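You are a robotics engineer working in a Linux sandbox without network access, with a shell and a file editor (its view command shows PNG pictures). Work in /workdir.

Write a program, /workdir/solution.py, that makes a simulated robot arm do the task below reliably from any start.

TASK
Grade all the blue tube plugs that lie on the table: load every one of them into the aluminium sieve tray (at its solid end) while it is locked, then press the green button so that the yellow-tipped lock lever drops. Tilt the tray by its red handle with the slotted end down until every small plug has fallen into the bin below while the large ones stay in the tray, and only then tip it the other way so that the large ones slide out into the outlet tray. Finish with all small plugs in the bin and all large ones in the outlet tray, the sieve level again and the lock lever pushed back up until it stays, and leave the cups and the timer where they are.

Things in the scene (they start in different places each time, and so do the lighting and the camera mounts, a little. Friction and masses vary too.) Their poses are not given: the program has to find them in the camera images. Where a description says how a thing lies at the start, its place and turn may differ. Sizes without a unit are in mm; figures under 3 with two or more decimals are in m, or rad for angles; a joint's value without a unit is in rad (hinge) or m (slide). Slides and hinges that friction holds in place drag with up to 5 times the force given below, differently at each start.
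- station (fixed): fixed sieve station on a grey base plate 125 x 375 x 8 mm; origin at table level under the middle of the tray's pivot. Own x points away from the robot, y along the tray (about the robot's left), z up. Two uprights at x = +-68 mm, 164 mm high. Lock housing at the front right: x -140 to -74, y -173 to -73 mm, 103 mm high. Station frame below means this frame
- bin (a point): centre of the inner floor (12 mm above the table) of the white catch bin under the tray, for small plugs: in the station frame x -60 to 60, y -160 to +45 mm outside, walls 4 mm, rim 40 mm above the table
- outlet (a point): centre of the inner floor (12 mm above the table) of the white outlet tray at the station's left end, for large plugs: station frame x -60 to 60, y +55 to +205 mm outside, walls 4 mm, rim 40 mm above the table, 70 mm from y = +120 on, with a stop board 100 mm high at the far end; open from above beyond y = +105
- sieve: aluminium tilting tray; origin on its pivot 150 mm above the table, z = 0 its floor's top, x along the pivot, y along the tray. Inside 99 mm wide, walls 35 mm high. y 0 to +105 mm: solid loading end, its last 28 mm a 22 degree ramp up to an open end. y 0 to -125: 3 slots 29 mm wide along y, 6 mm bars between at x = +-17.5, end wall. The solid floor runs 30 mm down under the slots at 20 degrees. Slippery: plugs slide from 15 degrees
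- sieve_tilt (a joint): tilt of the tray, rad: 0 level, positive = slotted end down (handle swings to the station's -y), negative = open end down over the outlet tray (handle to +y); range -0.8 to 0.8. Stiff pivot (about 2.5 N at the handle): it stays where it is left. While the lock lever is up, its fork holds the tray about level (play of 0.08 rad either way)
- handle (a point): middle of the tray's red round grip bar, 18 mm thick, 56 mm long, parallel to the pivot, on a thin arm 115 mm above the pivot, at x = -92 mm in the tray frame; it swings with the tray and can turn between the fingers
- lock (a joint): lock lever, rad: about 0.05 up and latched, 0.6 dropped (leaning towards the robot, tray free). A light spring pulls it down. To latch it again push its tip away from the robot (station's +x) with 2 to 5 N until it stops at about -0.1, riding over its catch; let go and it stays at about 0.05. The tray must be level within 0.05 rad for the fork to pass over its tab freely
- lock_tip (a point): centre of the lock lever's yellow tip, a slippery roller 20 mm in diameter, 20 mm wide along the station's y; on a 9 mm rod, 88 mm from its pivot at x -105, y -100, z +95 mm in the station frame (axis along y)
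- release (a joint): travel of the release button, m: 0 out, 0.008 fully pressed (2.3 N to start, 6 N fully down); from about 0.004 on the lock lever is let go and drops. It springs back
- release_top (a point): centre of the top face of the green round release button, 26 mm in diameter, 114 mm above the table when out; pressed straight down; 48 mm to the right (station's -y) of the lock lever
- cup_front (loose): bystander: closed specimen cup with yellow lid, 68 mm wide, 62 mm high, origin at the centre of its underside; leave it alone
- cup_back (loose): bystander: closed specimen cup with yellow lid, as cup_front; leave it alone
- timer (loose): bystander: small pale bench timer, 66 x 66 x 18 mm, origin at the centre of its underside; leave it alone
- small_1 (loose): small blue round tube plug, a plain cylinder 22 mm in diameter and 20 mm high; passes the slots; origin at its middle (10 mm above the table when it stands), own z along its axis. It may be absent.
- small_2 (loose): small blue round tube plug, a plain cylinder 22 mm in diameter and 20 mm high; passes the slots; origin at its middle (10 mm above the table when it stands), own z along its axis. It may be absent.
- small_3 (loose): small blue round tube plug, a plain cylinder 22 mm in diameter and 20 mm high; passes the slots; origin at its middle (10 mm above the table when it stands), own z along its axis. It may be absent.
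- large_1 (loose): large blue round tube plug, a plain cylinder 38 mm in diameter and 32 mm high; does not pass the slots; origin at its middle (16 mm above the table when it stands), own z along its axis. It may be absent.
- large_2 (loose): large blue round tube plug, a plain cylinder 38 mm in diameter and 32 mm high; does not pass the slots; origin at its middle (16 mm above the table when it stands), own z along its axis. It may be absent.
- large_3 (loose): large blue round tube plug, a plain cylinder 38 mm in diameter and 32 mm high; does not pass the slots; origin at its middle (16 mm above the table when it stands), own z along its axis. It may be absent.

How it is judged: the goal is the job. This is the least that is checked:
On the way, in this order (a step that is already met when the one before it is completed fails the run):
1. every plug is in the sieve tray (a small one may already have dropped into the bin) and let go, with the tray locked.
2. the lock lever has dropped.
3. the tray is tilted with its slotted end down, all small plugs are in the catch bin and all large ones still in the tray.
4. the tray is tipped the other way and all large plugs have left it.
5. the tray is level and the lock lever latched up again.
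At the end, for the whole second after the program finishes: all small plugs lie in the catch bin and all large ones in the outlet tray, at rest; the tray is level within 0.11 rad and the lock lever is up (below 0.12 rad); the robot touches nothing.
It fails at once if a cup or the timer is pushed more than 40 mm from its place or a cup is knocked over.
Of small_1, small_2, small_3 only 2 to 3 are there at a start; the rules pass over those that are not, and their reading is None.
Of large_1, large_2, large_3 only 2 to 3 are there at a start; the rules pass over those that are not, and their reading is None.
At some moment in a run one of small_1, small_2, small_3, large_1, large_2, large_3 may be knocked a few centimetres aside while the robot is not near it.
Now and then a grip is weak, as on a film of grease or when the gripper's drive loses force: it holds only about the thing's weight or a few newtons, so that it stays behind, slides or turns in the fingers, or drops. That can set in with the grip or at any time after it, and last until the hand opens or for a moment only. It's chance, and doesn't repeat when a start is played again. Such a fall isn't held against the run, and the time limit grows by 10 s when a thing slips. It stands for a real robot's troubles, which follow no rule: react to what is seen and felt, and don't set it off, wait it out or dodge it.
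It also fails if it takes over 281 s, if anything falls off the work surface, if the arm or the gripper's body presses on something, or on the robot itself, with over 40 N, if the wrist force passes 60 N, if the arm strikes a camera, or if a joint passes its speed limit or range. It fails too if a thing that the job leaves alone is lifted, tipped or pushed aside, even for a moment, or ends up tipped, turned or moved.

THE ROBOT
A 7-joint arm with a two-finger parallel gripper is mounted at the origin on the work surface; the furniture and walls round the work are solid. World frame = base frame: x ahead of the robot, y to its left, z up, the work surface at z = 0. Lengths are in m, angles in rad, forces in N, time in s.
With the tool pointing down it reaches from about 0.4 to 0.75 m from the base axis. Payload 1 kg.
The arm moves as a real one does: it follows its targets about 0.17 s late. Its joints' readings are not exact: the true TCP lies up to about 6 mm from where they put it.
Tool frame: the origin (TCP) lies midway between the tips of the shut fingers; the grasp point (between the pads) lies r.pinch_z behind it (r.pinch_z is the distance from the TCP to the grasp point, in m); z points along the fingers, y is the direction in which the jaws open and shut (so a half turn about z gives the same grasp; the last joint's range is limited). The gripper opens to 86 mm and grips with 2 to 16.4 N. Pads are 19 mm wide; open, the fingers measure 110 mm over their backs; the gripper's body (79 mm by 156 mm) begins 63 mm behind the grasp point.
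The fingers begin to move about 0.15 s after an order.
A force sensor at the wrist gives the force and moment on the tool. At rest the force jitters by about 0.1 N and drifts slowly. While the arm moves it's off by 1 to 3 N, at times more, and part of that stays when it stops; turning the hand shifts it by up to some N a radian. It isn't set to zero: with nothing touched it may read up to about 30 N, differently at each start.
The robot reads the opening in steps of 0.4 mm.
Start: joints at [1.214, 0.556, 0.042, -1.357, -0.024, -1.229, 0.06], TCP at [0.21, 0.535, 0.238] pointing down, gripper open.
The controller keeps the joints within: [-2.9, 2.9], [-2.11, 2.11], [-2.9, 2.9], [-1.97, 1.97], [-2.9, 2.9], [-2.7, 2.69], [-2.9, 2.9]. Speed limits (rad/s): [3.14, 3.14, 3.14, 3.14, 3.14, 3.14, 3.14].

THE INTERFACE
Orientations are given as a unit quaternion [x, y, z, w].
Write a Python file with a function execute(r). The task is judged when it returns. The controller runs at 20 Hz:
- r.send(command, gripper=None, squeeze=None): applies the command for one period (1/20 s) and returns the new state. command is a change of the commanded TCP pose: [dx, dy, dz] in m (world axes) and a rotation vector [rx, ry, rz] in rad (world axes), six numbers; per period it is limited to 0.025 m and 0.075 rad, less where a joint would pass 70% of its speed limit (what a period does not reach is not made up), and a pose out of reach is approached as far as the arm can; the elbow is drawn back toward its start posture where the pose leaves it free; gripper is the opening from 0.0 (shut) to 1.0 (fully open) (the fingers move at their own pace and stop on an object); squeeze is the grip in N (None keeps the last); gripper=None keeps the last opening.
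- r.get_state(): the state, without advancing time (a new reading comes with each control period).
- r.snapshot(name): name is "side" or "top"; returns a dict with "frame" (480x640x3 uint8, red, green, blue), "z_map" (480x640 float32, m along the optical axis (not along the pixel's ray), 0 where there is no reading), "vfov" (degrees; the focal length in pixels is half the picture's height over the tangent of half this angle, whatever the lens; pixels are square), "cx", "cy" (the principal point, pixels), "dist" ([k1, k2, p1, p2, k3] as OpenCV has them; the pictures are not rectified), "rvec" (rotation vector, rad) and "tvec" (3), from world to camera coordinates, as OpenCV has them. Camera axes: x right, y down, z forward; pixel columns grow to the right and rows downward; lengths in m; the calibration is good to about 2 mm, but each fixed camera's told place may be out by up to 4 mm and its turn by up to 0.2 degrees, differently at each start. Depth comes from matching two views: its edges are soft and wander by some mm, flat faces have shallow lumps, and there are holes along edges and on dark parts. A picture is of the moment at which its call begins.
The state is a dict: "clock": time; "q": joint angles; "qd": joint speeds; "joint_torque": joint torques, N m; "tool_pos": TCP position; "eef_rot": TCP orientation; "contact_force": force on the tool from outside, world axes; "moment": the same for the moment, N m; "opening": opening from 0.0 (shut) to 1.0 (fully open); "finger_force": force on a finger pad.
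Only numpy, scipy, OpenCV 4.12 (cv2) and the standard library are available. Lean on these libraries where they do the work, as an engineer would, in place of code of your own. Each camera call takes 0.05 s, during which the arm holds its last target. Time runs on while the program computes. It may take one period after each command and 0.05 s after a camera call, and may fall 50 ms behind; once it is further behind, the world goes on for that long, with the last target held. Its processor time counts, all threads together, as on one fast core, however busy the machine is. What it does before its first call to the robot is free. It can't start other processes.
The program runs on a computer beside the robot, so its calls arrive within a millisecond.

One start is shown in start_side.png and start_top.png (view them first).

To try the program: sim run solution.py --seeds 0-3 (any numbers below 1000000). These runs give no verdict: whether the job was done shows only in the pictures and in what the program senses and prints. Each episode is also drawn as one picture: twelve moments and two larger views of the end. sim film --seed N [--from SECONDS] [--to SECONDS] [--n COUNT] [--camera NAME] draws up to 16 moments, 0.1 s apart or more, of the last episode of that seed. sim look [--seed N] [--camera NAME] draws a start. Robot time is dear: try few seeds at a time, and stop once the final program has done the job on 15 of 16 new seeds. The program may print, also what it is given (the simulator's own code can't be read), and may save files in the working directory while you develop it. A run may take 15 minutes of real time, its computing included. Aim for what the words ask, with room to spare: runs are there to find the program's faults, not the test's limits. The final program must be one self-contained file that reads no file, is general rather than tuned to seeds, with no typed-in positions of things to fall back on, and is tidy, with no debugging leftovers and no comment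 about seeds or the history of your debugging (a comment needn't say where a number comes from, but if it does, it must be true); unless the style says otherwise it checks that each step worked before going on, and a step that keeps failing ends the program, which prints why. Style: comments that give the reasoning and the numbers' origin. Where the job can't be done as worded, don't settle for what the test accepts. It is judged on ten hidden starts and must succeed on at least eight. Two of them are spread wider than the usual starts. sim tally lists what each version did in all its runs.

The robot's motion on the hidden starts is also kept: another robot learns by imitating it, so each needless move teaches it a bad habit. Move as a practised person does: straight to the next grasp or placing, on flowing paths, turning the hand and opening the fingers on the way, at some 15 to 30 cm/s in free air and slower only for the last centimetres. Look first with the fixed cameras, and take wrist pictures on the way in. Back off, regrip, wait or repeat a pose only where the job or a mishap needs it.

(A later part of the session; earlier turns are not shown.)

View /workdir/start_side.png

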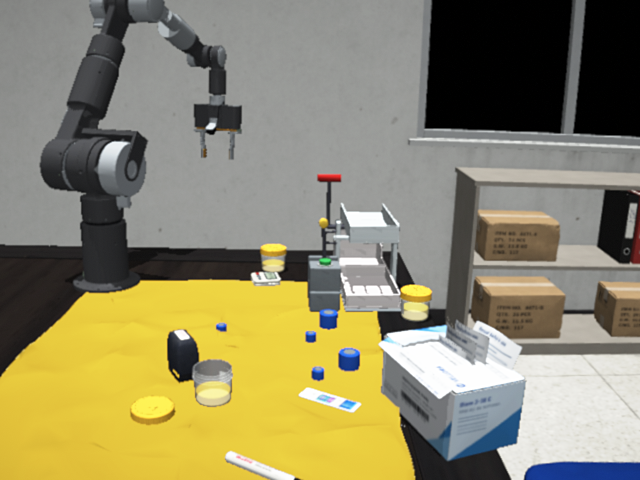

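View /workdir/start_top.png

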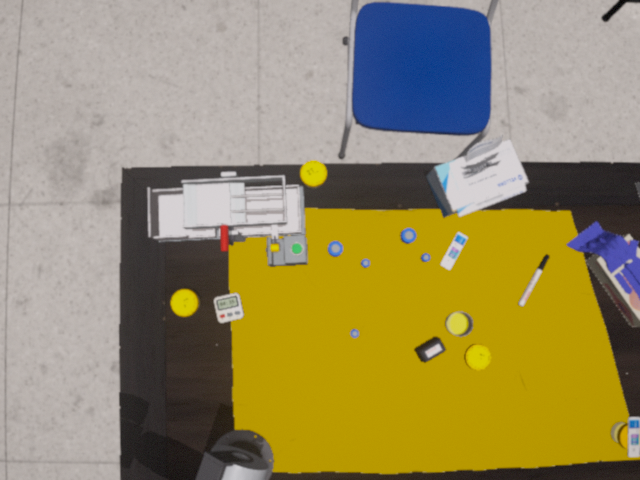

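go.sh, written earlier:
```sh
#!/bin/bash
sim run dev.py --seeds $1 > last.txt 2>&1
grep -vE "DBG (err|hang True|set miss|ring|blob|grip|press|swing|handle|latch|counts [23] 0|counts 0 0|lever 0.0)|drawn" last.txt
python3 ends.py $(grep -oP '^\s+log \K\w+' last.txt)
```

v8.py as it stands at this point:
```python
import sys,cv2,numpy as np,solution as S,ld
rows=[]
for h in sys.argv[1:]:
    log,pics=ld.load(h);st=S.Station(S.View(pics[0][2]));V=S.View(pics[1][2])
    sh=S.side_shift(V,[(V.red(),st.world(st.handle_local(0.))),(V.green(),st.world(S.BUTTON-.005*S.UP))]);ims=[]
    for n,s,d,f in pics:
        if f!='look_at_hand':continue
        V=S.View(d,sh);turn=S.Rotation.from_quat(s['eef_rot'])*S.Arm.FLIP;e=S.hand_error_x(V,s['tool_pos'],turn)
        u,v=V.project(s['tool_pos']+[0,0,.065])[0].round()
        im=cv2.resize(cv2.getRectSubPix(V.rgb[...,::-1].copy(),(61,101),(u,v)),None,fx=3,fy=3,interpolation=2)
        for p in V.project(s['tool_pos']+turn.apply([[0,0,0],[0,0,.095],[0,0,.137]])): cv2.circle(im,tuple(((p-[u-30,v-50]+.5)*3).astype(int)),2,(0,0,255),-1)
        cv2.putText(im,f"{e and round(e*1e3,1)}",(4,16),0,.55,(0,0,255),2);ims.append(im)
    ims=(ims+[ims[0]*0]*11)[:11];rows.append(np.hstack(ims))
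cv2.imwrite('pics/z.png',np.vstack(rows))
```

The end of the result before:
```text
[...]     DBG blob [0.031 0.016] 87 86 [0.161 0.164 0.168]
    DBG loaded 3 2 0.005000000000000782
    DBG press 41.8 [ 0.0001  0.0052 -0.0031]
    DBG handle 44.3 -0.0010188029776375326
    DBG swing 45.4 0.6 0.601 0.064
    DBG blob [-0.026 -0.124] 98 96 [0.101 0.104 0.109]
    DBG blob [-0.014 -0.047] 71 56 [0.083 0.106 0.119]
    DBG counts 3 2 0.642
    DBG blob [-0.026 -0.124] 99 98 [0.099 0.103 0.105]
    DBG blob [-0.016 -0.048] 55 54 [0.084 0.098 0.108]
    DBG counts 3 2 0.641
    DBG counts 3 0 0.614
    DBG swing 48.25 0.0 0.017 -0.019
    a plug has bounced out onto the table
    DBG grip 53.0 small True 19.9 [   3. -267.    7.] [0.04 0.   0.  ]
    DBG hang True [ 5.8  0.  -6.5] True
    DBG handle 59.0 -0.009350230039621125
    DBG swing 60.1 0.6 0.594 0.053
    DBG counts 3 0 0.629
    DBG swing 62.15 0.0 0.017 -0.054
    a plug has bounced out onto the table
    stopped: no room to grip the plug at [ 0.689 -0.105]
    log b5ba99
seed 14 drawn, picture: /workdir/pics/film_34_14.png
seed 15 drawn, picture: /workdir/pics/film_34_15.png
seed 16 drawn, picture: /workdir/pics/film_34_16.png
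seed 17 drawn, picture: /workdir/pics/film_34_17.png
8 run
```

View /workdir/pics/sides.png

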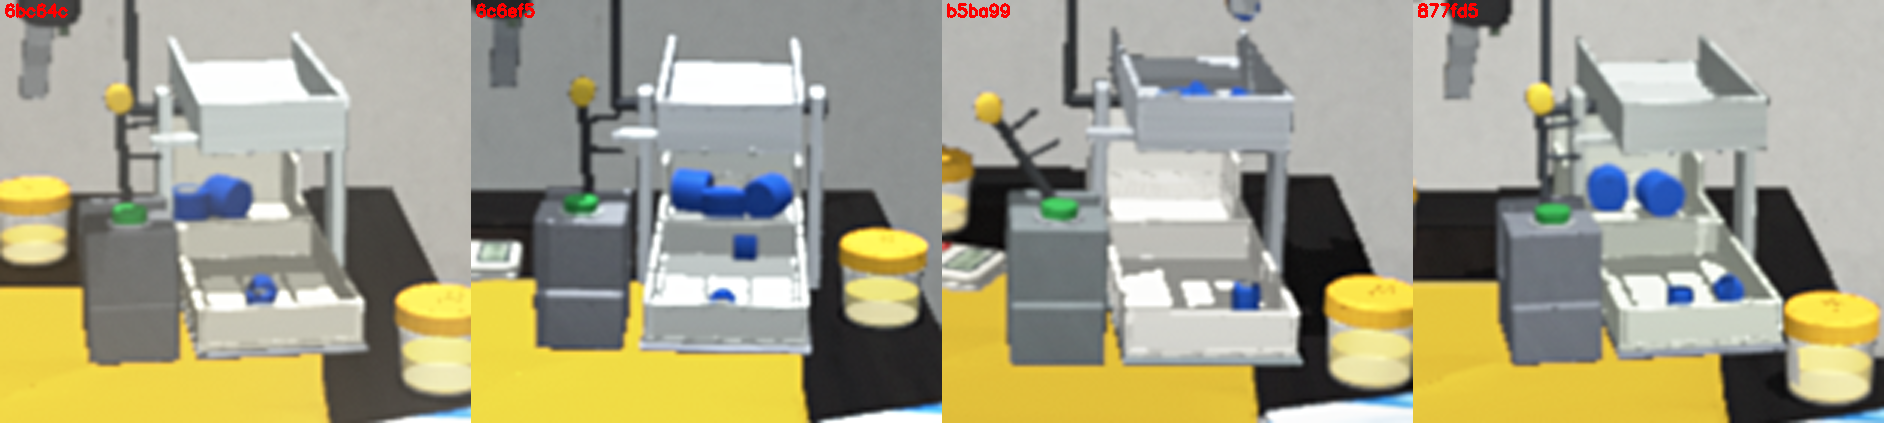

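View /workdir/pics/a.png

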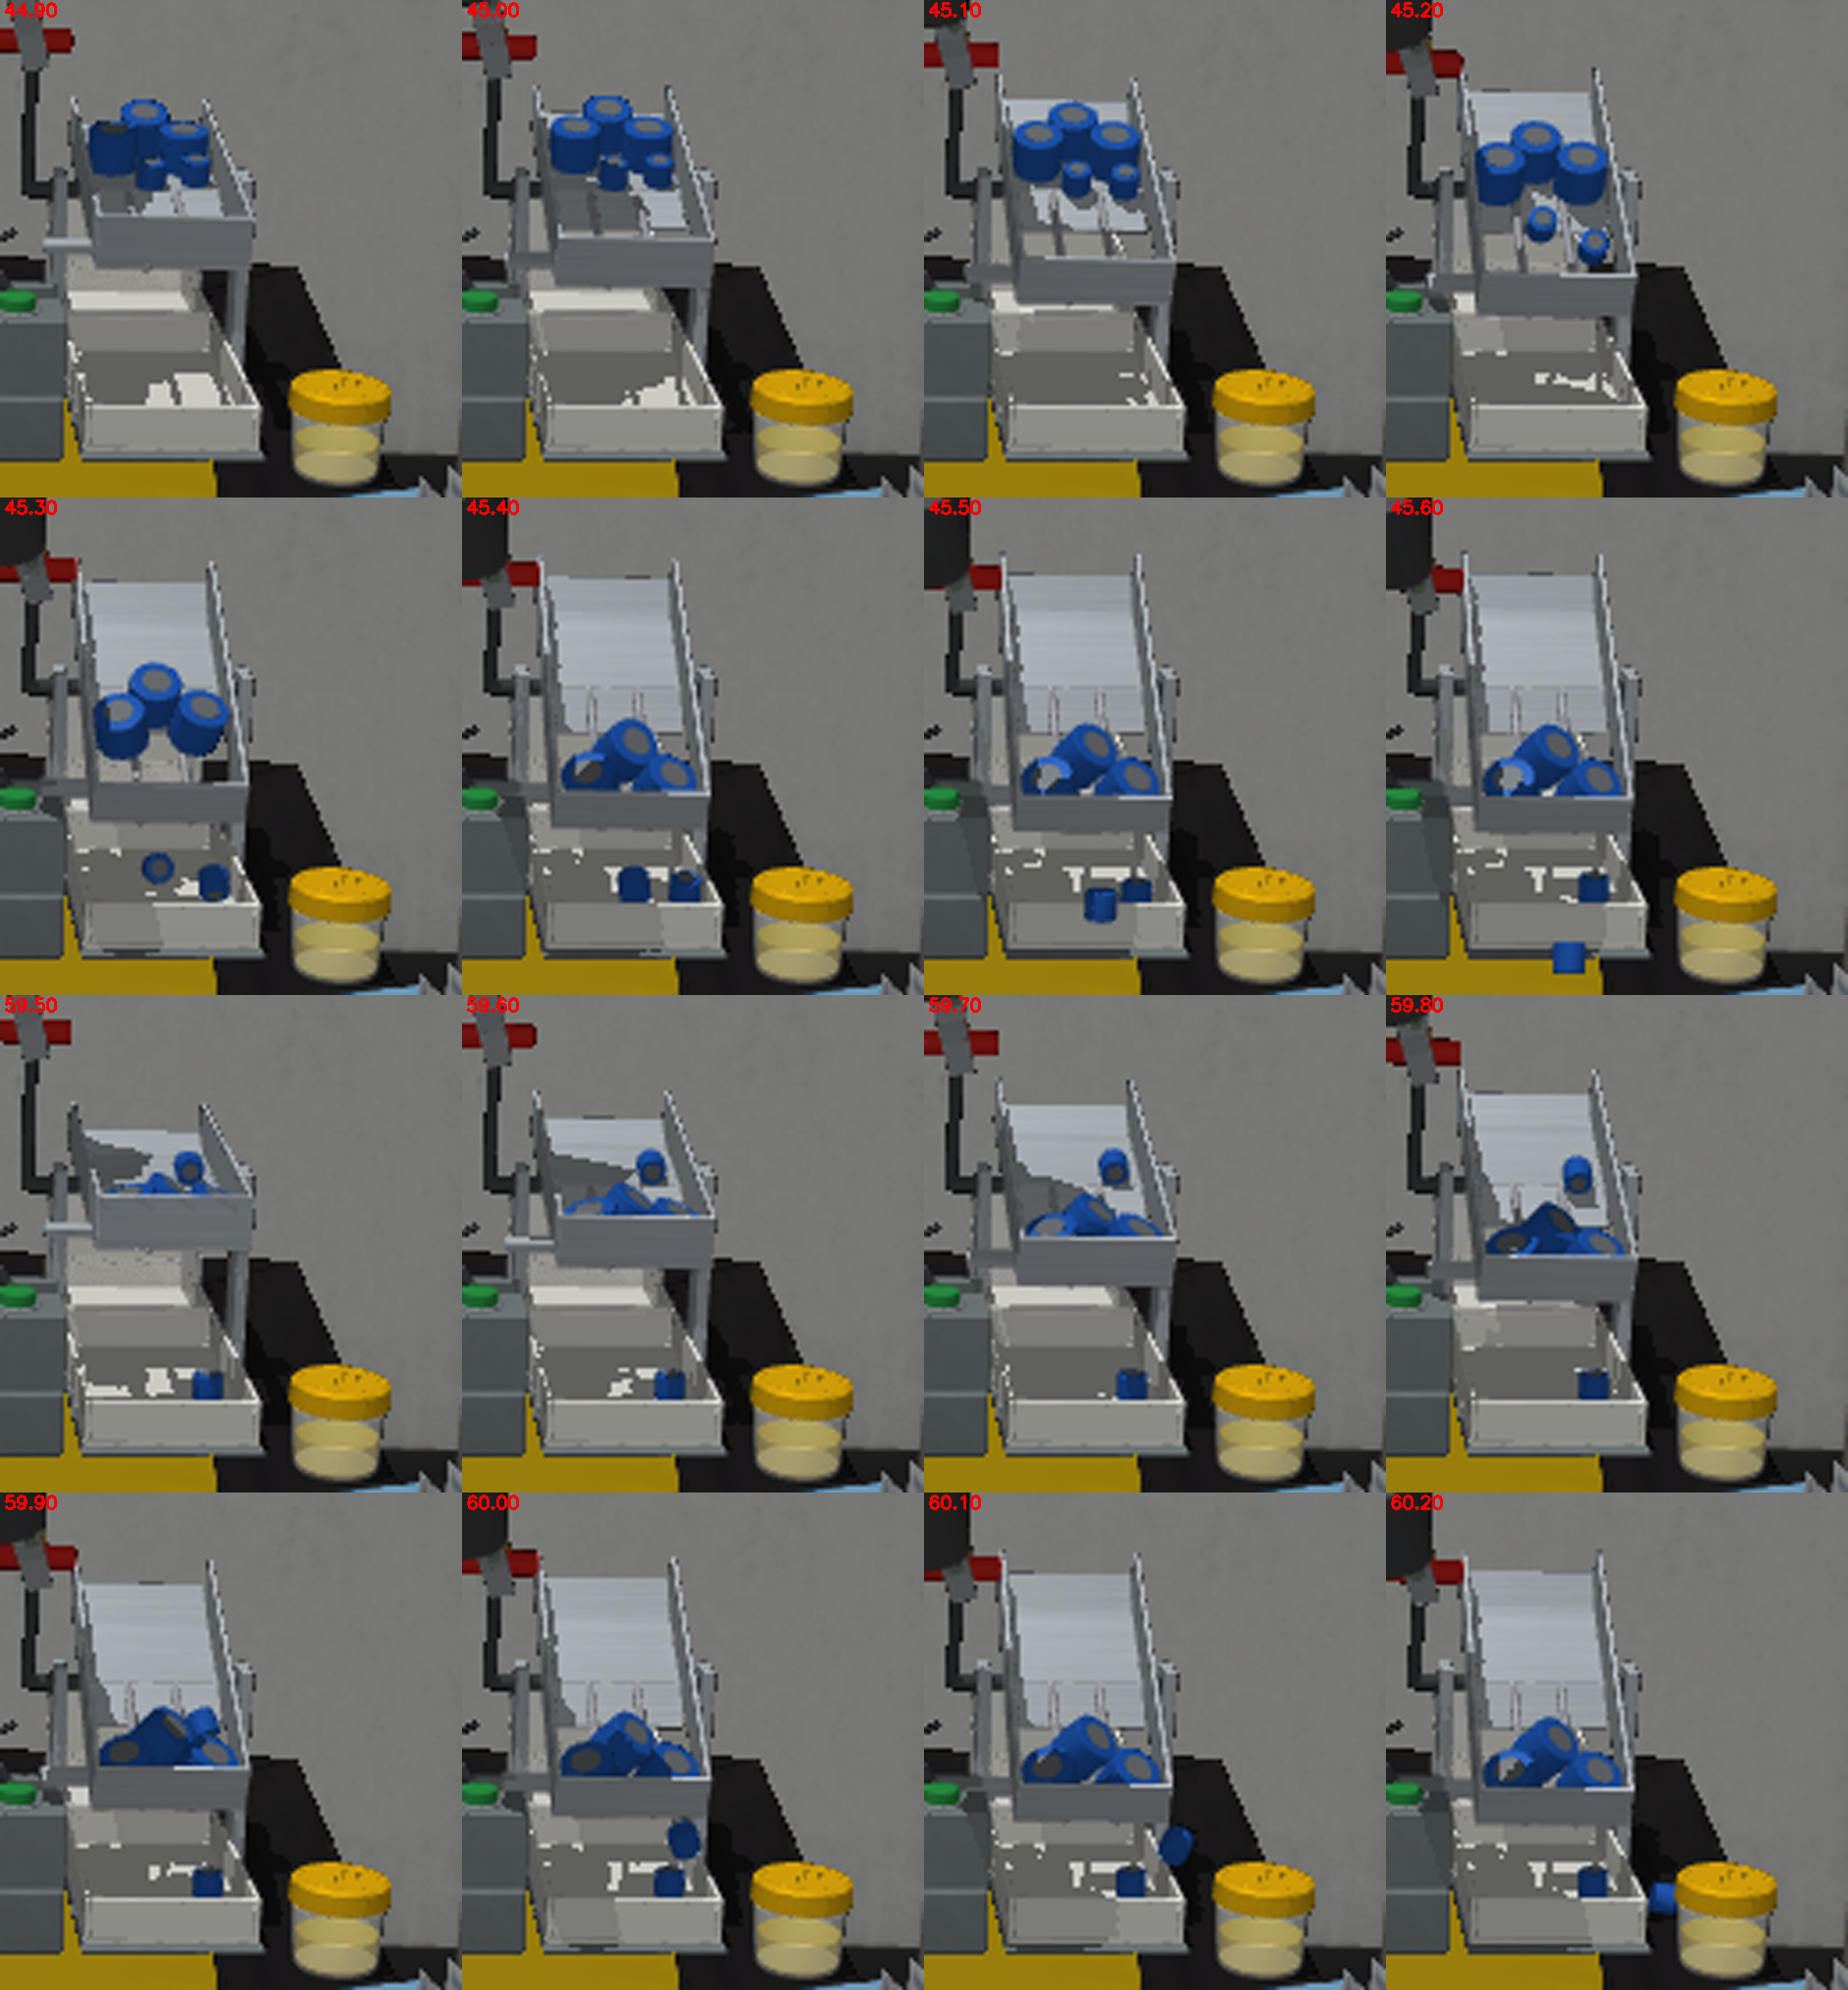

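```bash
cd /workdir; cat > cnt.py <<'E'
import sys,glob,io,contextlib,time,cv2,numpy as np,solution as S,ld
ims=[];bad=0;N=0;pos=0;npos=0;rng=np.random.default_rng(0)
for f in sorted(glob.glob('data/l_*.pkl')):
    h=f[7:13];log,pics=ld.load(h);top=S.View(pics[0][2]);st=S.Station(top)
    nl=sum(p.kind is S.LARGE and np.linalg.norm(p.pos[:2])<.75 and abs(p.pos[1])<.53 and p.pos[0]<.62 for p,_ in S.find_plugs(top,top.blue()))
    for n,s,d,fn in pics:
        if fn not in('only_left','empty_tray') or n!='top':continue
        turn=S.Rotation.from_quat(s['eef_rot'])*S.Arm.FLIP;_,y,z=st.local(s['tool_pos']+turn.apply([0,0,.014]));t=np.arctan2(-y,z-.15)-.03
        if t<0:continue
        T=S.TrayView(S.View(d),st,t)
        with contextlib.redirect_stdout(io.StringIO()):
            t0=time.time();c=T.count(nl,.5);dt=time.time()-t0
            im=cv2.resize((T.blue[:,:80]*255).astype('u1'),None,fx=2.5,fy=2.5);cv2.putText(im,f'{h} {nl} {c[0]} {c[1]}',(2,12),0,.45,160,1);ims.append(im)
            b0=T.blue.copy();h0=T.height.copy();room=T.room()
            ok=np.argwhere((room>.008)&(room<.014)&(np.abs(T.grid[...,0])<.038)&(T.grid[...,1]>-.113)&~S.ndimage.binary_fill_holes(b0>.5))
            for k in ok[rng.choice(len(ok),8)]:
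                dd=T.distance(T.grid[tuple(k)]);T.blue=np.maximum(b0,(dd<.0115)&(dd>.005)).astype(float);T.height=np.where(dd<.011,.12,h0);npos+=1;pos+=T.count(nl,.5)[1]>0
        N+=1;bad+=c[1]>0
print(N,'false',bad,'synthetic hit',pos,npos,dt)
while len(ims)%9: ims.append(ims[0]*0)
cv2.imwrite('pics/z.png',np.vstack([np.hstack(ims[i:i+9]) for i in range(0,len(ims),9)]))
E
python3 cnt.py
```

View /workdir/pics/z.png

```text
21 false 3 synthetic hit 166 168 0.007802486419677734
```

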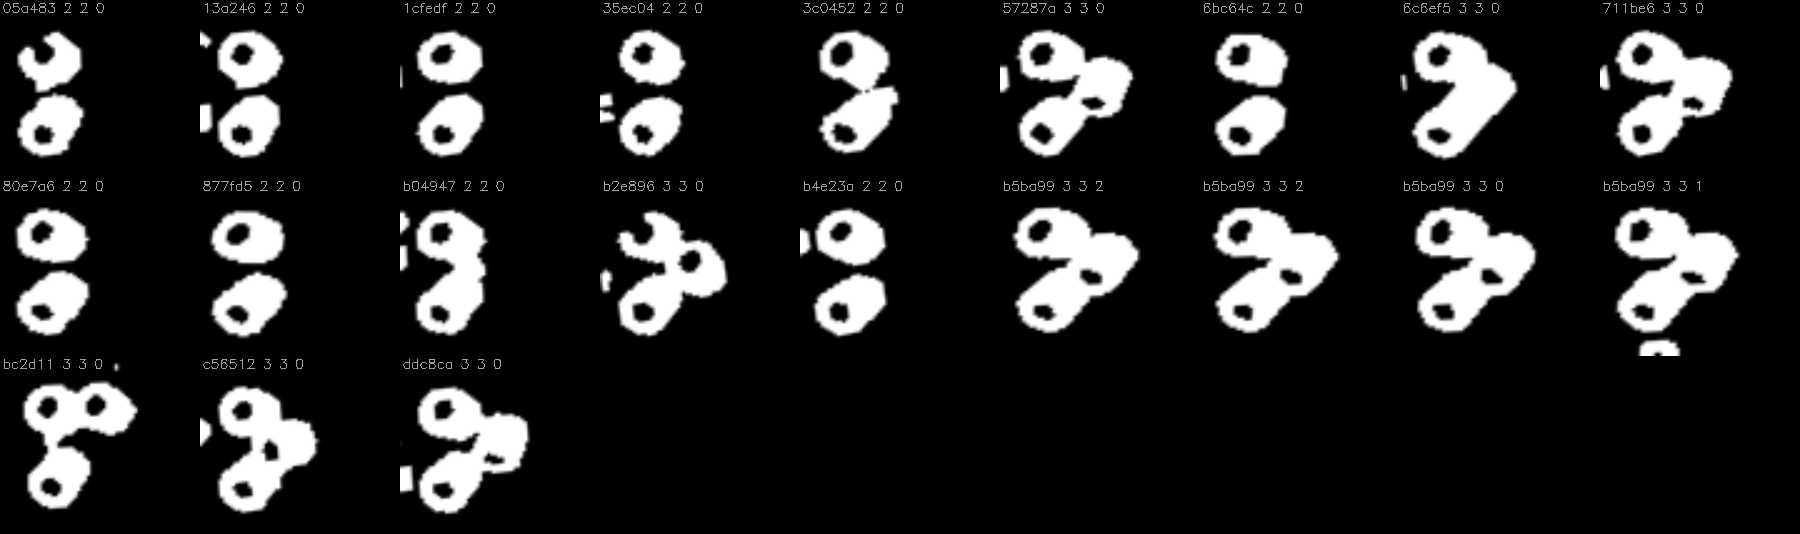

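```bash
cd /workdir && cat -n solution.py | sed -n 1,480p
```

```bash
cd /workdir && cat -n solution.py | sed -n 480,1100p
```

```bash
cd /workdir && cat cnt.py go.sh dev.py ed.py ld.py; ls; sim tally
```

```text
     1	"""Grade the blue tube plugs on the tilting sieve.
     2	
     3	Things are found by colour and placed in space by their known heights, since
     4	the depth maps are too lumpy for 20 mm plugs; depth serves only to map the
     5	clutter.  The top camera defines the working frame.  The side camera and the
     6	arm, each some mm out, are tied to it from pictures taken on the way.
     7	Lengths are in m, angles in rad; "given" means stated in the task.
     8	"""
     9	from collections import deque, namedtuple
    10	
    11	import cv2
    12	import numpy as np
    13	from scipy import ndimage
    14	from scipy.spatial.transform import Rotation
    15	
    16	MM = 1e-3
    17	PERIOD = 0.05
    18	UP = np.array([0.0, 0.0, 1.0])
    19	
    20	# Robot (given).
    21	START_TCP = np.array([0.21, 0.535, 0.238])
    22	FULL_OPENING = 86 * MM
    23	# The hand as the cameras show it: a round-ended body 44 mm thick, and a narrow
    24	# bracket on the robot's side that makes up the given width of 79 mm.
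    25	BODY_HALF_THICK, BODY_HALF_LONG, BODY_BASE = 22 * MM, 78 * MM, 74 * MM
    26	BRACKET_REACH, BRACKET_HALF_WIDE = 57 * MM, 13 * MM
    27	# Fitted to the joint readings: the wrist, 309 mm behind the TCP, can be 453 to
    28	# 805 mm from the shoulder.  REACH keeps some room from both ends.
    29	SHOULDER, WRIST_BEHIND, REACH = 282 * MM * UP, 309 * MM, (0.465, 0.79)
    30	
    31	# Speeds in m/s, turning in rad/s (the controller allows 1.5).
    32	FAST, NEAR, SLOW, TURN = 0.28, 0.18, 0.08, 1.2
    33	
    34	# Station frame (given).
    35	PIVOT_Z = 150 * MM
    36	HANDLE_X, HANDLE_ARM, HANDLE_THICK = -92 * MM, 115 * MM, 18 * MM
    37	BUTTON = np.array([-105, -148, 114]) * MM
    38	LEVER_PIVOT, LEVER_ARM = np.array([-105, -100, 95]) * MM, 88 * MM
    39	# Solids to steer round: x from, x to, y from, y to, top.
    40	STATION_SOLIDS = np.array([
    41	    [-63, 63, -166, 210, 8],        # base plate
    42	    [-60, 60, -160, 205, 40],       # bin and outlet
    43	    [-60, 60, 120, 208, 100],       # outlet's high end
    44	    [-53, 53, -128, 105, 185],      # tray
    45	    [-75, 75, -15, 15, 164],        # uprights
    46	    [-140, -74, -173, -73, 114],    # lock housing and button
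    47	    [-120, -50, -112, -88, 193],    # lever up, and the tray's tab
    48	    [-166, -105, -112, -88, 178],   # lever dropped
    49	    [-120, -64, -9, 9, 274],        # handle
    50	]) * MM
    51	# At this TCP height a held plug clears the lever and the body clears the handle.
    52	CARRY_Z = 228 * MM
    53	ABOVE_ALL = 310 * MM        # here the fingers clear the handle too
    54	
    55	# grip_z is the fingertips' height above the plug's base.  Large plugs are held
    56	# by the upper half, so that the fingers stay above the small ones in the tray.
    57	Kind = namedtuple("Kind", "name diameter height grip_z")
    58	SMALL = Kind("small", 22 * MM, 20 * MM, 8 * MM)
    59	LARGE = Kind("large", 38 * MM, 32 * MM, 17 * MM)
    60	Plug = namedtuple("Plug", "kind pos lying")
    61	LYING_GRIP_Z = 7 * MM       # below the axis of either size, so the jaws cannot ride off it
    62	
    63	# Places on the solid end.  Small plugs stand in front, each in line with a slot,
    64	# so that no large one can bar their way.  Next to the handle the hand leans away
    65	# to keep its bracket clear.  The third large plug goes behind the other two,
    66	# where there is finger room only across the tray.
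    67	Place = namedtuple("Place", "x y yaw lean drop", defaults=(0.0, 0.0, 4 * MM))
    68	PLACES = {
    69	    SMALL: [Place(31 * MM, 12 * MM), Place(0.0, 12 * MM, lean=0.15), Place(-31 * MM, 12 * MM, lean=0.45)],
    70	    LARGE: [Place(24 * MM, 51 * MM), Place(-24 * MM, 51 * MM), Place(0.0, 87 * MM, yaw=-np.pi / 2)],
    71	}
    72	Job = namedtuple("Job", "plug place grasp opening")
    73	
    74	# Tray tilts.  Plugs slide from 0.26 on the floor and from 0.65 on the ramp; the stops are at 0.8.
    75	SIEVE_TILT, DUMP_TILT = 0.5, -0.72
    76	LEVEL = 0.035               # the fork passes freely within 0.05
    77	GRIP_DEPTH = 14 * MM        # fingertips past the handle's axis
    78	# Leaning the hand towards the robot on the handle keeps the wrist out of the
    79	# top camera's view of the tray.
    80	HANDLE_LEAN = -0.25
    81	
    82	
    83	class Failure(Exception):
    84	    """A step keeps failing; the message says why."""
    85	
    86	
    87	# ------------------------------------------------------------------ poses
    88	
    89	def make_pose(pos, yaw, lean=0.0, roll=0.0):
    90	    """Pose as [x, y, z, yaw, tilt vector xy], a form that can be interpolated.
    91	
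    92	    At yaw 0 the jaws open along y and the bracket points to -x.  Positive lean
    93	    tips the hand away from its bracket, positive roll towards its own -y.
    94	    """
    95	    c, s = np.cos(yaw), np.sin(yaw)
    96	    return np.r_[pos, yaw, c * roll - s * lean, s * roll + c * lean]
    97	
    98	
    99	def attitude(poses):
   100	    """Rotation from the upright hand frame (z from fingertips to wrist) to the world."""
   101	    poses = np.asarray(poses)
   102	    zero = np.zeros_like(poses[..., :1])
   103	    return (Rotation.from_rotvec(np.concatenate([poses[..., 4:6], zero], -1))
   104	            * Rotation.from_rotvec(np.concatenate([zero, zero, poses[..., 3:4]], -1)))
   105	
   106	
   107	def at_height(pose, z):
   108	    return np.r_[pose[:2], z, pose[3:]]
   109	
   110	
   111	class Station:
   112	    """The station's frame, fixed by its handle and button in the top picture."""
   113	
   114	    def __init__(self, top):
   115	        handle = self.handle_local(0.0)
   116	        span = (handle - BUTTON)[:2]
   117	        # Of all red and green patches, take the pair that lies as far apart as given.
   118	        pairs = [(abs(np.linalg.norm((h - b)[:2]) - np.linalg.norm(span)), h, b)
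   119	                 for h in (top.on_plane(c, handle[2]) for c in blobs(top.red(), 120, 450))
   120	                 for b in (top.on_plane(c, BUTTON[2]) for c in blobs(top.green(), 35, 140))]
   121	        miss, h, b = min(pairs, key=lambda pair: pair[0], default=(np.inf, None, None))
   122	        if miss > 12 * MM:
   123	            raise Failure("cannot find the station's handle and button")
   124	        self.yaw = np.arctan2((h - b)[1], (h - b)[0]) - np.arctan2(span[1], span[0])
   125	        self.rot = Rotation.from_euler("z", self.yaw).as_matrix()
   126	        self.origin = (h + b - self.rot @ (handle + BUTTON)) / 2
   127	
   128	    def world(self, local):
   129	        return np.asarray(local) @ self.rot.T + self.origin
   130	
   131	    def local(self, world):
   132	        return (np.asarray(world) - self.origin) @ self.rot
   133	
   134	    def pose(self, local, yaw=0.0, lean=0.0, roll=0.0):
   135	        return make_pose(self.world(local), self.yaw + yaw, lean, roll)
   136	
   137	    @staticmethod
   138	    def tray_local(points, tilt):
   139	        """Points of the tray's own frame in the station frame."""
   140	        return Rotation.from_euler("x", tilt).apply(points) + PIVOT_Z * UP
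   141	
   142	    @classmethod
   143	    def handle_local(cls, tilt):
   144	        return cls.tray_local([HANDLE_X, 0, HANDLE_ARM], tilt)
   145	
   146	    @staticmethod
   147	    def lever_local(angle):
   148	        return LEVER_PIVOT + LEVER_ARM * np.array([-np.sin(angle), 0, np.cos(angle)])
   149	
   150	
   151	# ----------------------------------------------------------------- vision
   152	
   153	def blobs(mask, least, most):
   154	    """Centres of the mask's patches of least to most pixels."""
   155	    _, _, stats, centres = cv2.connectedComponentsWithStats(mask.astype(np.uint8))
   156	    return [c for c, area in zip(centres[1:], stats[1:, cv2.CC_STAT_AREA]) if least <= area <= most]
   157	
   158	
   159	class View:
   160	    """One picture and its camera model; shift corrects the camera's told place."""
   161	
   162	    def __init__(self, shot, shift=0.0):
   163	        self.rgb, self.depth = shot["frame"], shot["z_map"]
   164	        self.focal = self.rgb.shape[0] / 2 / np.tan(np.radians(shot["vfov"]) / 2)
   165	        self.matrix = np.array([[self.focal, 0, shot["cx"]], [0, self.focal, shot["cy"]], [0, 0, 1]])
   166	        self.dist = np.asarray(shot["dist"], float)
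   167	        self.rvec = np.asarray(shot["rvec"], float)
   168	        self.rot = cv2.Rodrigues(self.rvec)[0]
   169	        self.centre = shift - self.rot.T @ np.asarray(shot["tvec"], float)
   170	
   171	    def project(self, points):
   172	        points = np.asarray(points, float).reshape(-1, 3) - self.centre
   173	        return cv2.projectPoints(points, self.rvec, np.zeros(3), self.matrix, self.dist)[0][:, 0]
   174	
   175	    def rays(self, pixels):
   176	        """World directions of the pixels, scaled to unit depth."""
   177	        pixels = np.asarray(pixels, float).reshape(-1, 1, 2)
   178	        flat = cv2.undistortPoints(pixels, self.matrix, self.dist)[:, 0]
   179	        return np.c_[flat, np.ones(len(flat))] @ self.rot
   180	
   181	    def on_plane(self, pixel, level, axis=2):
   182	        """Where the pixel's ray meets the plane on which that coordinate equals level."""
   183	        ray = self.rays(pixel)[0]
   184	        return self.centre + ray * (level - self.centre[axis]) / ray[axis]
   185	
   186	    def pixel_size(self, point):
   187	        return self.rot[2] @ (point - self.centre) / self.focal
   188	
   189	    def sample(self, image, points):
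   190	        """The image's values where the points (any shape ending in 3) appear."""
   191	        pixels = self.project(points).astype(np.float32)[None]
   192	        values = cv2.remap(image, pixels, None, cv2.INTER_LINEAR)[0]
   193	        return values.reshape(np.shape(points)[:-1] + image.shape[2:]).astype(float)
   194	
   195	    def hsv(self):
   196	        return cv2.split(cv2.cvtColor(self.rgb, cv2.COLOR_RGB2HSV))
   197	
   198	    def red(self):
   199	        hue, sat, val = self.hsv()
   200	        return ((hue < 8) | (hue > 170)) & (sat > 120) & (val > 50)
   201	
   202	    def green(self):
   203	        hue, sat, val = self.hsv()
   204	        return (hue > 50) & (hue < 85) & (sat > 80) & (val > 50)
   205	
   206	    def blueness(self):
   207	        red, green, blue = cv2.split(self.rgb)
   208	        return cv2.subtract(blue, cv2.max(red, green))
   209	
   210	    def blue(self):
   211	        """Seen from above, a plug's blue exceeds its red and green by 60 to 90."""
   212	        return (self.blueness() > 20).astype(np.uint8)
   213	
   214	    def hides(self, point, radius):
   215	        """Whether something 0.2 m nearer (the arm) covers part of that disc; dark parts give no depth."""
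   216	        col, row = self.project(point)[0].astype(int)
   217	        half = int(radius / self.pixel_size(point))
   218	        patch = self.depth[max(row - half, 0):row + half + 1, max(col - half, 0):col + half + 1]
   219	        return np.mean(patch < self.rot[2] @ (point - self.centre) - 0.2) > 0.2
   220	
   221	    def cloud(self):
   222	        rows, cols = np.nonzero(self.depth > 0)
   223	        return self.centre + self.rays(np.c_[cols, rows]) * self.depth[rows, cols, None]
   224	
   225	
   226	def side_shift(side, marks):
   227	    """Shift of the side camera that brings it in line with the top one.
   228	
   229	    marks are pairs of a colour mask and the point where the top camera has that thing.
   230	    """
   231	    shifts = [point - side.on_plane(centre, point[1], axis=1)
   232	              for mask, point in marks for centre in blobs(mask, 40, 600)]
   233	    shifts = [shift for shift in shifts if np.linalg.norm(shift) < 18 * MM]
   234	    if not shifts:
   235	        raise Failure("the two cameras do not agree on where things are")
   236	    return np.median(shifts, axis=0)
   237	
   238	
   239	def plug_outlines(mask, scale):
   240	    """Centre, width (m) and outline of each plug-sized patch; touching plugs are split."""
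   241	    for contour in cv2.findContours(mask, cv2.RETR_EXTERNAL, cv2.CHAIN_APPROX_SIMPLE)[0]:
   242	        hull = cv2.convexHull(contour)
   243	        # Contours run through pixel centres, and the threshold trims the blurred rim.
   244	        narrow, wide = (np.sort(cv2.minAreaRect(hull)[1]) + 1.5) * scale
   245	        if narrow < 14 * MM or wide > 125 * MM:
   246	            continue
   247	        if wide < 52 * MM and wide < 1.6 * narrow:
   248	            moments = cv2.moments(hull)
   249	            yield np.array([moments["m10"], moments["m01"]]) / moments["m00"], (narrow + wide) / 2, hull
   250	            continue
   251	        patch = cv2.drawContours(np.zeros_like(mask), [contour], 0, 1, cv2.FILLED)
   252	        while (inside := cv2.distanceTransform(patch, cv2.DIST_L2, 5)).max() * scale > 8 * MM:
   253	            _, radius, _, peak = cv2.minMaxLoc(inside)
   254	            core = np.argwhere(inside > 0.85 * radius)[:, ::-1]
   255	            centre = core[np.linalg.norm(core - peak, axis=1) < radius].mean(axis=0)
   256	            outline = cv2.ellipse2Poly(peak, (round(radius),) * 2, 0, 0, 360, 20)
   257	            yield centre, 2 * radius * scale, outline
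   258	            cv2.circle(patch, peak, round(radius) + 1, 0, cv2.FILLED)
   259	
   260	
   261	def find_plugs(top, mask, base_z=0.0):
   262	    """The plugs in the mask, if they stand at base_z, each with its outline in pixels."""
   263	    scale = top.pixel_size(np.r_[top.centre[:2], base_z + LARGE.height / 2])
   264	    found = []
   265	    for centre, width, outline in plug_outlines(mask, scale):
   266	        kind = LARGE if width > (SMALL.diameter + LARGE.diameter) / 2 else SMALL
   267	        # A standing plug shows a grey spot in the middle of its top.
   268	        lying = cv2.getRectSubPix(mask, (2, 2), tuple(centre), patchType=cv2.CV_32F).mean() > 0.9
   269	        # The lit top face outweighs the dark side in the patch.
   270	        x, y, _ = top.on_plane(centre, base_z + 0.75 * kind.height)
   271	        found.append((Plug(kind, np.array([x, y, base_z + kind.height / 2]), lying), outline))
   272	    return found
   273	
   274	
   275	def plug_from_side(side, plug):
   276	    """The plug where the side camera now has it, if it is within 2 cm and seen whole, or None."""
   277	    kind, scale = plug.kind, side.pixel_size(plug.pos)
   278	    # Its blue covers 0.6 to 1.05 times its side face; more means it overlaps another plug.
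   279	    area = kind.diameter * kind.height / scale ** 2
   280	    for centre in blobs(side.blue(), 0.55 * area, 1.15 * area):
   281	        pos = side.on_plane(centre, plug.pos[2])
   282	        if np.linalg.norm(pos - plug.pos) < 20 * MM:
   283	            return plug._replace(pos=pos)
   284	    return None
   285	
   286	
   287	def hand_error_x(side, tcp, turn):
   288	    """How far along x the hand's dark body really is from where tcp puts it, or None.
   289	
   290	    Scans outwards across its +x edge (a cable blurs the other one) at eight
   291	    heights.  Dark things behind it spoil some scans, so most must agree.
   292	    """
   293	    edges = []
   294	    for end in np.array([-1, 1]) * (BODY_HALF_LONG - BODY_HALF_THICK):
   295	        spine = tcp + turn.apply([[0, end, h] for h in np.linspace(95, 137, 8) * MM])
   296	        outward = np.cross(spine[0] - side.centre, turn.apply(UP))
   297	        edges.append(spine + BODY_HALF_THICK * outward / np.linalg.norm(outward))
   298	    # The outline belongs to whichever rounded end shows further out, across the hand's axis.
   299	    edge = max(edges, key=lambda e: (e[0] - side.centre) @ outward / np.linalg.norm(e[0] - side.centre))
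   300	    steps = np.arange(-16, 20.1, 0.5) * MM
   301	    found = []
   302	    for scan in side.sample(side.rgb, edge[:, None] + steps[:, None] * [1, 0, 0]).mean(axis=2):
   303	        dark = scan[:6].mean()
   304	        rise = np.argmax(scan > dark + 30)
   305	        if dark < 90 and 0 < rise < len(scan) - 10:
   306	            half = (dark + scan[rise:rise + 10].max()) / 2
   307	            found.append(steps[np.argmax(scan > half)] - 0.25 * MM)
   308	    if len(found) > 4 and np.sum(np.abs(found - np.median(found)) < 2 * MM) > 4:
   309	        return np.median(found)
   310	    return None
   311	
   312	
   313	def held_plug_base(side, expected, kind):
   314	    """Middle of the held plug's base in the side picture, or None if it is not clear."""
   315	    scale = side.pixel_size(expected)
   316	    half = int((kind.diameter / 2 + 14 * MM) / scale)
   317	    left, high = side.project(expected + kind.height / 2 * UP)[0].astype(int) - half
   318	    rows, cols = np.nonzero(side.blue()[high:high + 2 * half + 1, left:left + 2 * half + 1])
   319	    if len(rows) < 12 or rows.max() == 2 * half:
   320	        return None
   321	    # The near finger hides the middle; the lowest rows show the full width.
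   322	    cols = cols[rows > rows.max() - 4]
   323	    if abs((np.ptp(cols) + 1) * scale - kind.diameter) > 6 * MM:
   324	        return None
   325	    pixel = (left + (cols.min() + cols.max()) / 2, high + rows.max() + 0.5)
   326	    x, _, _ = side.on_plane(pixel, expected[1], axis=1)
   327	    _, _, z = side.on_plane(pixel, expected[1] - kind.diameter / 2, axis=1)     # the near rim is lowest
   328	    return np.array([x, expected[1], z])
   329	
   330	
   331	def lever_angle(side, station):
   332	    """The lever angle at which the yellow tip is seen, or NaN."""
   333	    angles = np.arange(-0.2, 0.8, 0.01)
   334	    tips = station.world([station.lever_local(a) for a in angles])
   335	    disc = np.array([[x, 0, z] for x in range(-9, 10, 3) for z in range(-9, 10, 3)
   336	                     if np.hypot(x, z) < 10]) * MM
   337	    colour = side.sample(side.rgb, tips[:, None] + disc)
   338	    yellow = np.clip(colour[..., :2].min(axis=-1) - colour[..., 2], 0, None).mean(axis=1)
   339	    return angles[yellow > 0.9 * yellow.max()].mean() if yellow.max() > 40 else np.nan
   340	
   341	
   342	def tray_tilt(top, station):
   343	    """The tilt at which the red handle is seen from above, or NaN."""
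   344	    tilts = np.arange(-0.9, 0.9, 0.005)
   345	    bar = np.array([[HANDLE_X + x * MM, 0, HANDLE_ARM] for x in range(-24, 25, 3)])
   346	    points = np.einsum("tij,pj->tpi", Rotation.from_euler("x", tilts).as_matrix(), bar) + PIVOT_Z * UP
   347	    red = top.sample(top.red().astype(np.float32), station.world(points)).mean(axis=1)
   348	    return tilts[red > 0.7 * red.max()].mean() if red.max() > 0.4 else np.nan
   349	
   350	
   351	class TrayView:
   352	    """The top picture's blue, resampled onto the tray at half a large plug's height."""
   353	
   354	    CELL = 2 * MM
   355	    XS, YS = np.arange(-70, 71, 2) * MM, np.arange(-146, 127, 2) * MM
   356	
   357	    def __init__(self, top, station, tilt):
   358	        self.grid = np.stack(np.meshgrid(self.XS, self.YS, indexing="ij"), -1)
   359	        flat = np.c_[self.grid.reshape(-1, 2), np.full(self.grid[..., 0].size, LARGE.height / 2)]
   360	        points = station.world(station.tray_local(flat, tilt))
   361	        self.blue = top.sample(top.blue().astype(np.float32), points).reshape(self.grid.shape[:2])
   362	        pixels = np.rint(top.project(points)).astype(int)
   363	        depth = top.depth[pixels[:, 1], pixels[:, 0]]
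   364	        height = top.centre[2] + top.rays(pixels)[:, 2] * depth
   365	        self.height = np.where(depth > 0, height, np.nan).reshape(self.blue.shape)
   366	
   367	    def distance(self, xy):
   368	        return np.linalg.norm(self.grid - xy, axis=-1)
   369	
   370	    def in_tray(self, mask):
   371	        """Plugs in the bin and outlet show too, but reach only 50 mm; those in the tray reach 95 or more.
   372	
   373	        The lower quartile is used because the bars' depth bleeds into what lies below them.
   374	        """
   375	        height = self.height[mask & np.isfinite(self.height)]
   376	        print("DBG blob", self.grid[mask].mean(axis=0).round(3), mask.sum(), len(height), np.percentile(height, [25, 50, 75]).round(3) if len(height) else None)
   377	        return bool(len(height) and np.percentile(height, 25) > 75 * MM)
   378	
   379	    def count(self, expected, least_match):
   380	        """How many of the expected large plugs, and how many other blue patches, are in the tray."""
   381	        blue = self.blue.copy()
   382	        solid = ndimage.binary_fill_holes(blue > 0.5)
   383	        radius = np.hypot(*np.mgrid[-8:9, -8:9]) * self.CELL
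   384	        ring = ((radius > 11 * MM) & (radius < 16 * MM)).astype(np.float32)     # blue on any large plug
   385	        large, rest = 0, solid.copy()
   386	        for _ in range(expected):
   387	            match = cv2.filter2D(blue, -1, ring / ring.sum(), borderType=cv2.BORDER_CONSTANT)
   388	            if match.max() < least_match:
   389	                break
   390	            distance = self.distance(self.grid[np.unravel_index(match.argmax(), match.shape)])
   391	            print("DBG ring", match.max().round(2), end=" ")
   392	            large += self.in_tray(distance < 14 * MM)
   393	            blue[distance < 17 * MM] = 0
   394	            # A tilted plug shows its side as well: centre on the whole outline before removing it.
   395	            for _ in range(3):
   396	                distance = self.distance(self.grid[solid & (distance < 24 * MM)].mean(axis=0))
   397	            rest[distance < 25 * MM] = False
   398	        # What is left counts if a 14 mm disc fits into it.
   399	        labels, n = ndimage.label(ndimage.binary_opening(rest, radius[5:12, 5:12] < 7 * MM))
   400	        return large, sum(self.in_tray(labels == i + 1) for i in range(n))
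   401	
   402	    def room(self):
   403	        """Distance from each cell to the nearest plug."""
   404	        return cv2.distanceTransform((self.blue < 0.5).astype(np.uint8), cv2.DIST_L2, 5) * self.CELL
   405	
   406	    def free_place(self, place, kind):
   407	        """The planned place or, if a stray plug is on it, the roomiest one on the solid end."""
   408	        room = self.room()
   409	        if room.flat[self.distance([place.x, place.y]).argmin()] > kind.diameter / 2 - 3 * MM:
   410	            return place
   411	        x, y = self.grid[..., 0], self.grid[..., 1]
   412	        allowed = (np.abs(x) < 45 * MM - kind.diameter / 2) & (y > 10 * MM) & (y < 86 * MM)
   413	        allowed &= (y > 35 * MM) | (x > 12 * MM)        # the bracket must miss the handle
   414	        best = np.unravel_index(np.where(allowed, room, -1).argmax(), room.shape)
   415	        # There may be no finger room here, so keep the fingertips above the other plugs.
   416	        return Place(*self.grid[best], drop=LARGE.height + 3 * MM - kind.grip_z)
   417	
   418	
   419	# -------------------------------------------------------------- obstacles
   420	
   421	class HeightMap:
   422	    """Heights of everything on the table, on a 4 mm grid, for clearance checks."""
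   423	
   424	    CELL, CORNER, SHAPE = 4 * MM, np.array([0.0, -0.9]), (250, 350)
   425	    LEVELS = 4      # clearance is counted in cells, and 16 mm is ample
   426	
   427	    def __init__(self, top, station, plugs):
   428	        points = top.cloud()
   429	        # Depth is biased by up to 12 mm, so level it on the table.
   430	        points[:, 2] -= np.median(points[np.abs(points[:, 2]) < 30 * MM, 2])
   431	        # The remaining lumps reach about 20 mm, more than the timer's height, so
   432	        # pale things count from lower.  Above 0.2 m are only the arm and the handle.
   433	        pale = top.rgb[top.depth > 0].min(axis=1) > 110
   434	        keep = (points[:, 2] > np.where(pale, 10 * MM, 24 * MM)) & (points[:, 2] < 0.2)
   435	        # The station is known exactly, and plugs are added where they lie at the time.
   436	        local = station.local(points)
   437	        for x0, x1, y0, y1, _ in STATION_SOLIDS + np.array([-10, 10, -10, 10, 0]) * MM:
   438	            keep &= ~((local[:, 0] > x0) & (local[:, 0] < x1) & (local[:, 1] > y0) & (local[:, 1] < y1))
   439	        points = points[keep]
   440	        for plug in plugs:
   441	            points = points[np.linalg.norm((points - plug.pos)[:, :2], axis=1) > plug.kind.diameter / 2 + 12 * MM]
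   442	        self.fixed = np.zeros(self.SHAPE, np.float32)
   443	        np.maximum.at(self.fixed, self.cells(points), points[:, 2])
   444	        self.fixed = cv2.medianBlur(self.fixed, 3)
   445	        for x0, x1, y0, y1, z in sorted(STATION_SOLIDS.tolist(), key=lambda solid: solid[4]):
   446	            rows, cols = self.cells(station.world([[x0, y0, 0], [x1, y0, 0], [x1, y1, 0], [x0, y1, 0]]))
   447	            cv2.fillConvexPoly(self.fixed, np.c_[cols, rows].astype(np.int32), z)
   448	        self.grown = None
   449	
   450	    def cells(self, points):
   451	        index = np.rint((points[..., :2] - self.CORNER) / self.CELL).astype(int)
   452	        return np.clip(index[..., 0], 0, self.SHAPE[0] - 1), np.clip(index[..., 1], 0, self.SHAPE[1] - 1)
   453	
   454	    def set_plugs(self, plugs):
   455	        layer = np.zeros_like(self.fixed)
   456	        for plug in plugs:
   457	            row, col = self.cells(plug.pos)
   458	            cv2.circle(layer, (int(col), int(row)), round(plug.kind.diameter / 2 / self.CELL), plug.kind.height, -1)
   459	        heights = np.maximum(self.fixed, layer)
   460	        self.grown = []
   461	        for n in range(1, self.LEVELS + 1):
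   462	            grown = cv2.dilate(heights, cv2.getStructuringElement(cv2.MORPH_ELLIPSE, (2 * n + 1,) * 2))
   463	            self.grown.append(np.where(grown > 0, grown + n * self.CELL, -1.0))
   464	
   465	    def clearance(self, poses, shape):
   466	        """For each pose, by how many cells the shape's points clear everything; 0 if out of reach."""
   467	        turns = attitude(poses).as_matrix()
   468	        points = poses[:, None, :3] + shape @ turns.transpose(0, 2, 1)
   469	        cells = self.cells(points)
   470	        clear = sum((points[..., 2] > grown[cells]).all(axis=1).astype(int) for grown in self.grown)
   471	        stretch = np.linalg.norm(poses[:, :3] + WRIST_BEHIND * turns[:, :, 2] - SHOULDER, axis=1)
   472	        return clear * ((stretch > REACH[0]) & (stretch < REACH[1]))
   473	
   474	    def leg_clearance(self, start, end, shape):
   475	        steps = int(np.linalg.norm((end - start)[:3]) / (10 * MM)) + 2
   476	        return self.clearance(np.linspace(start, end, steps), shape).min()
   477	
   478	    def route(self, high, grasp, shape):
   479	        """The two corners of the shortest clear path from the carrying height down to a grasp.
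   480
```

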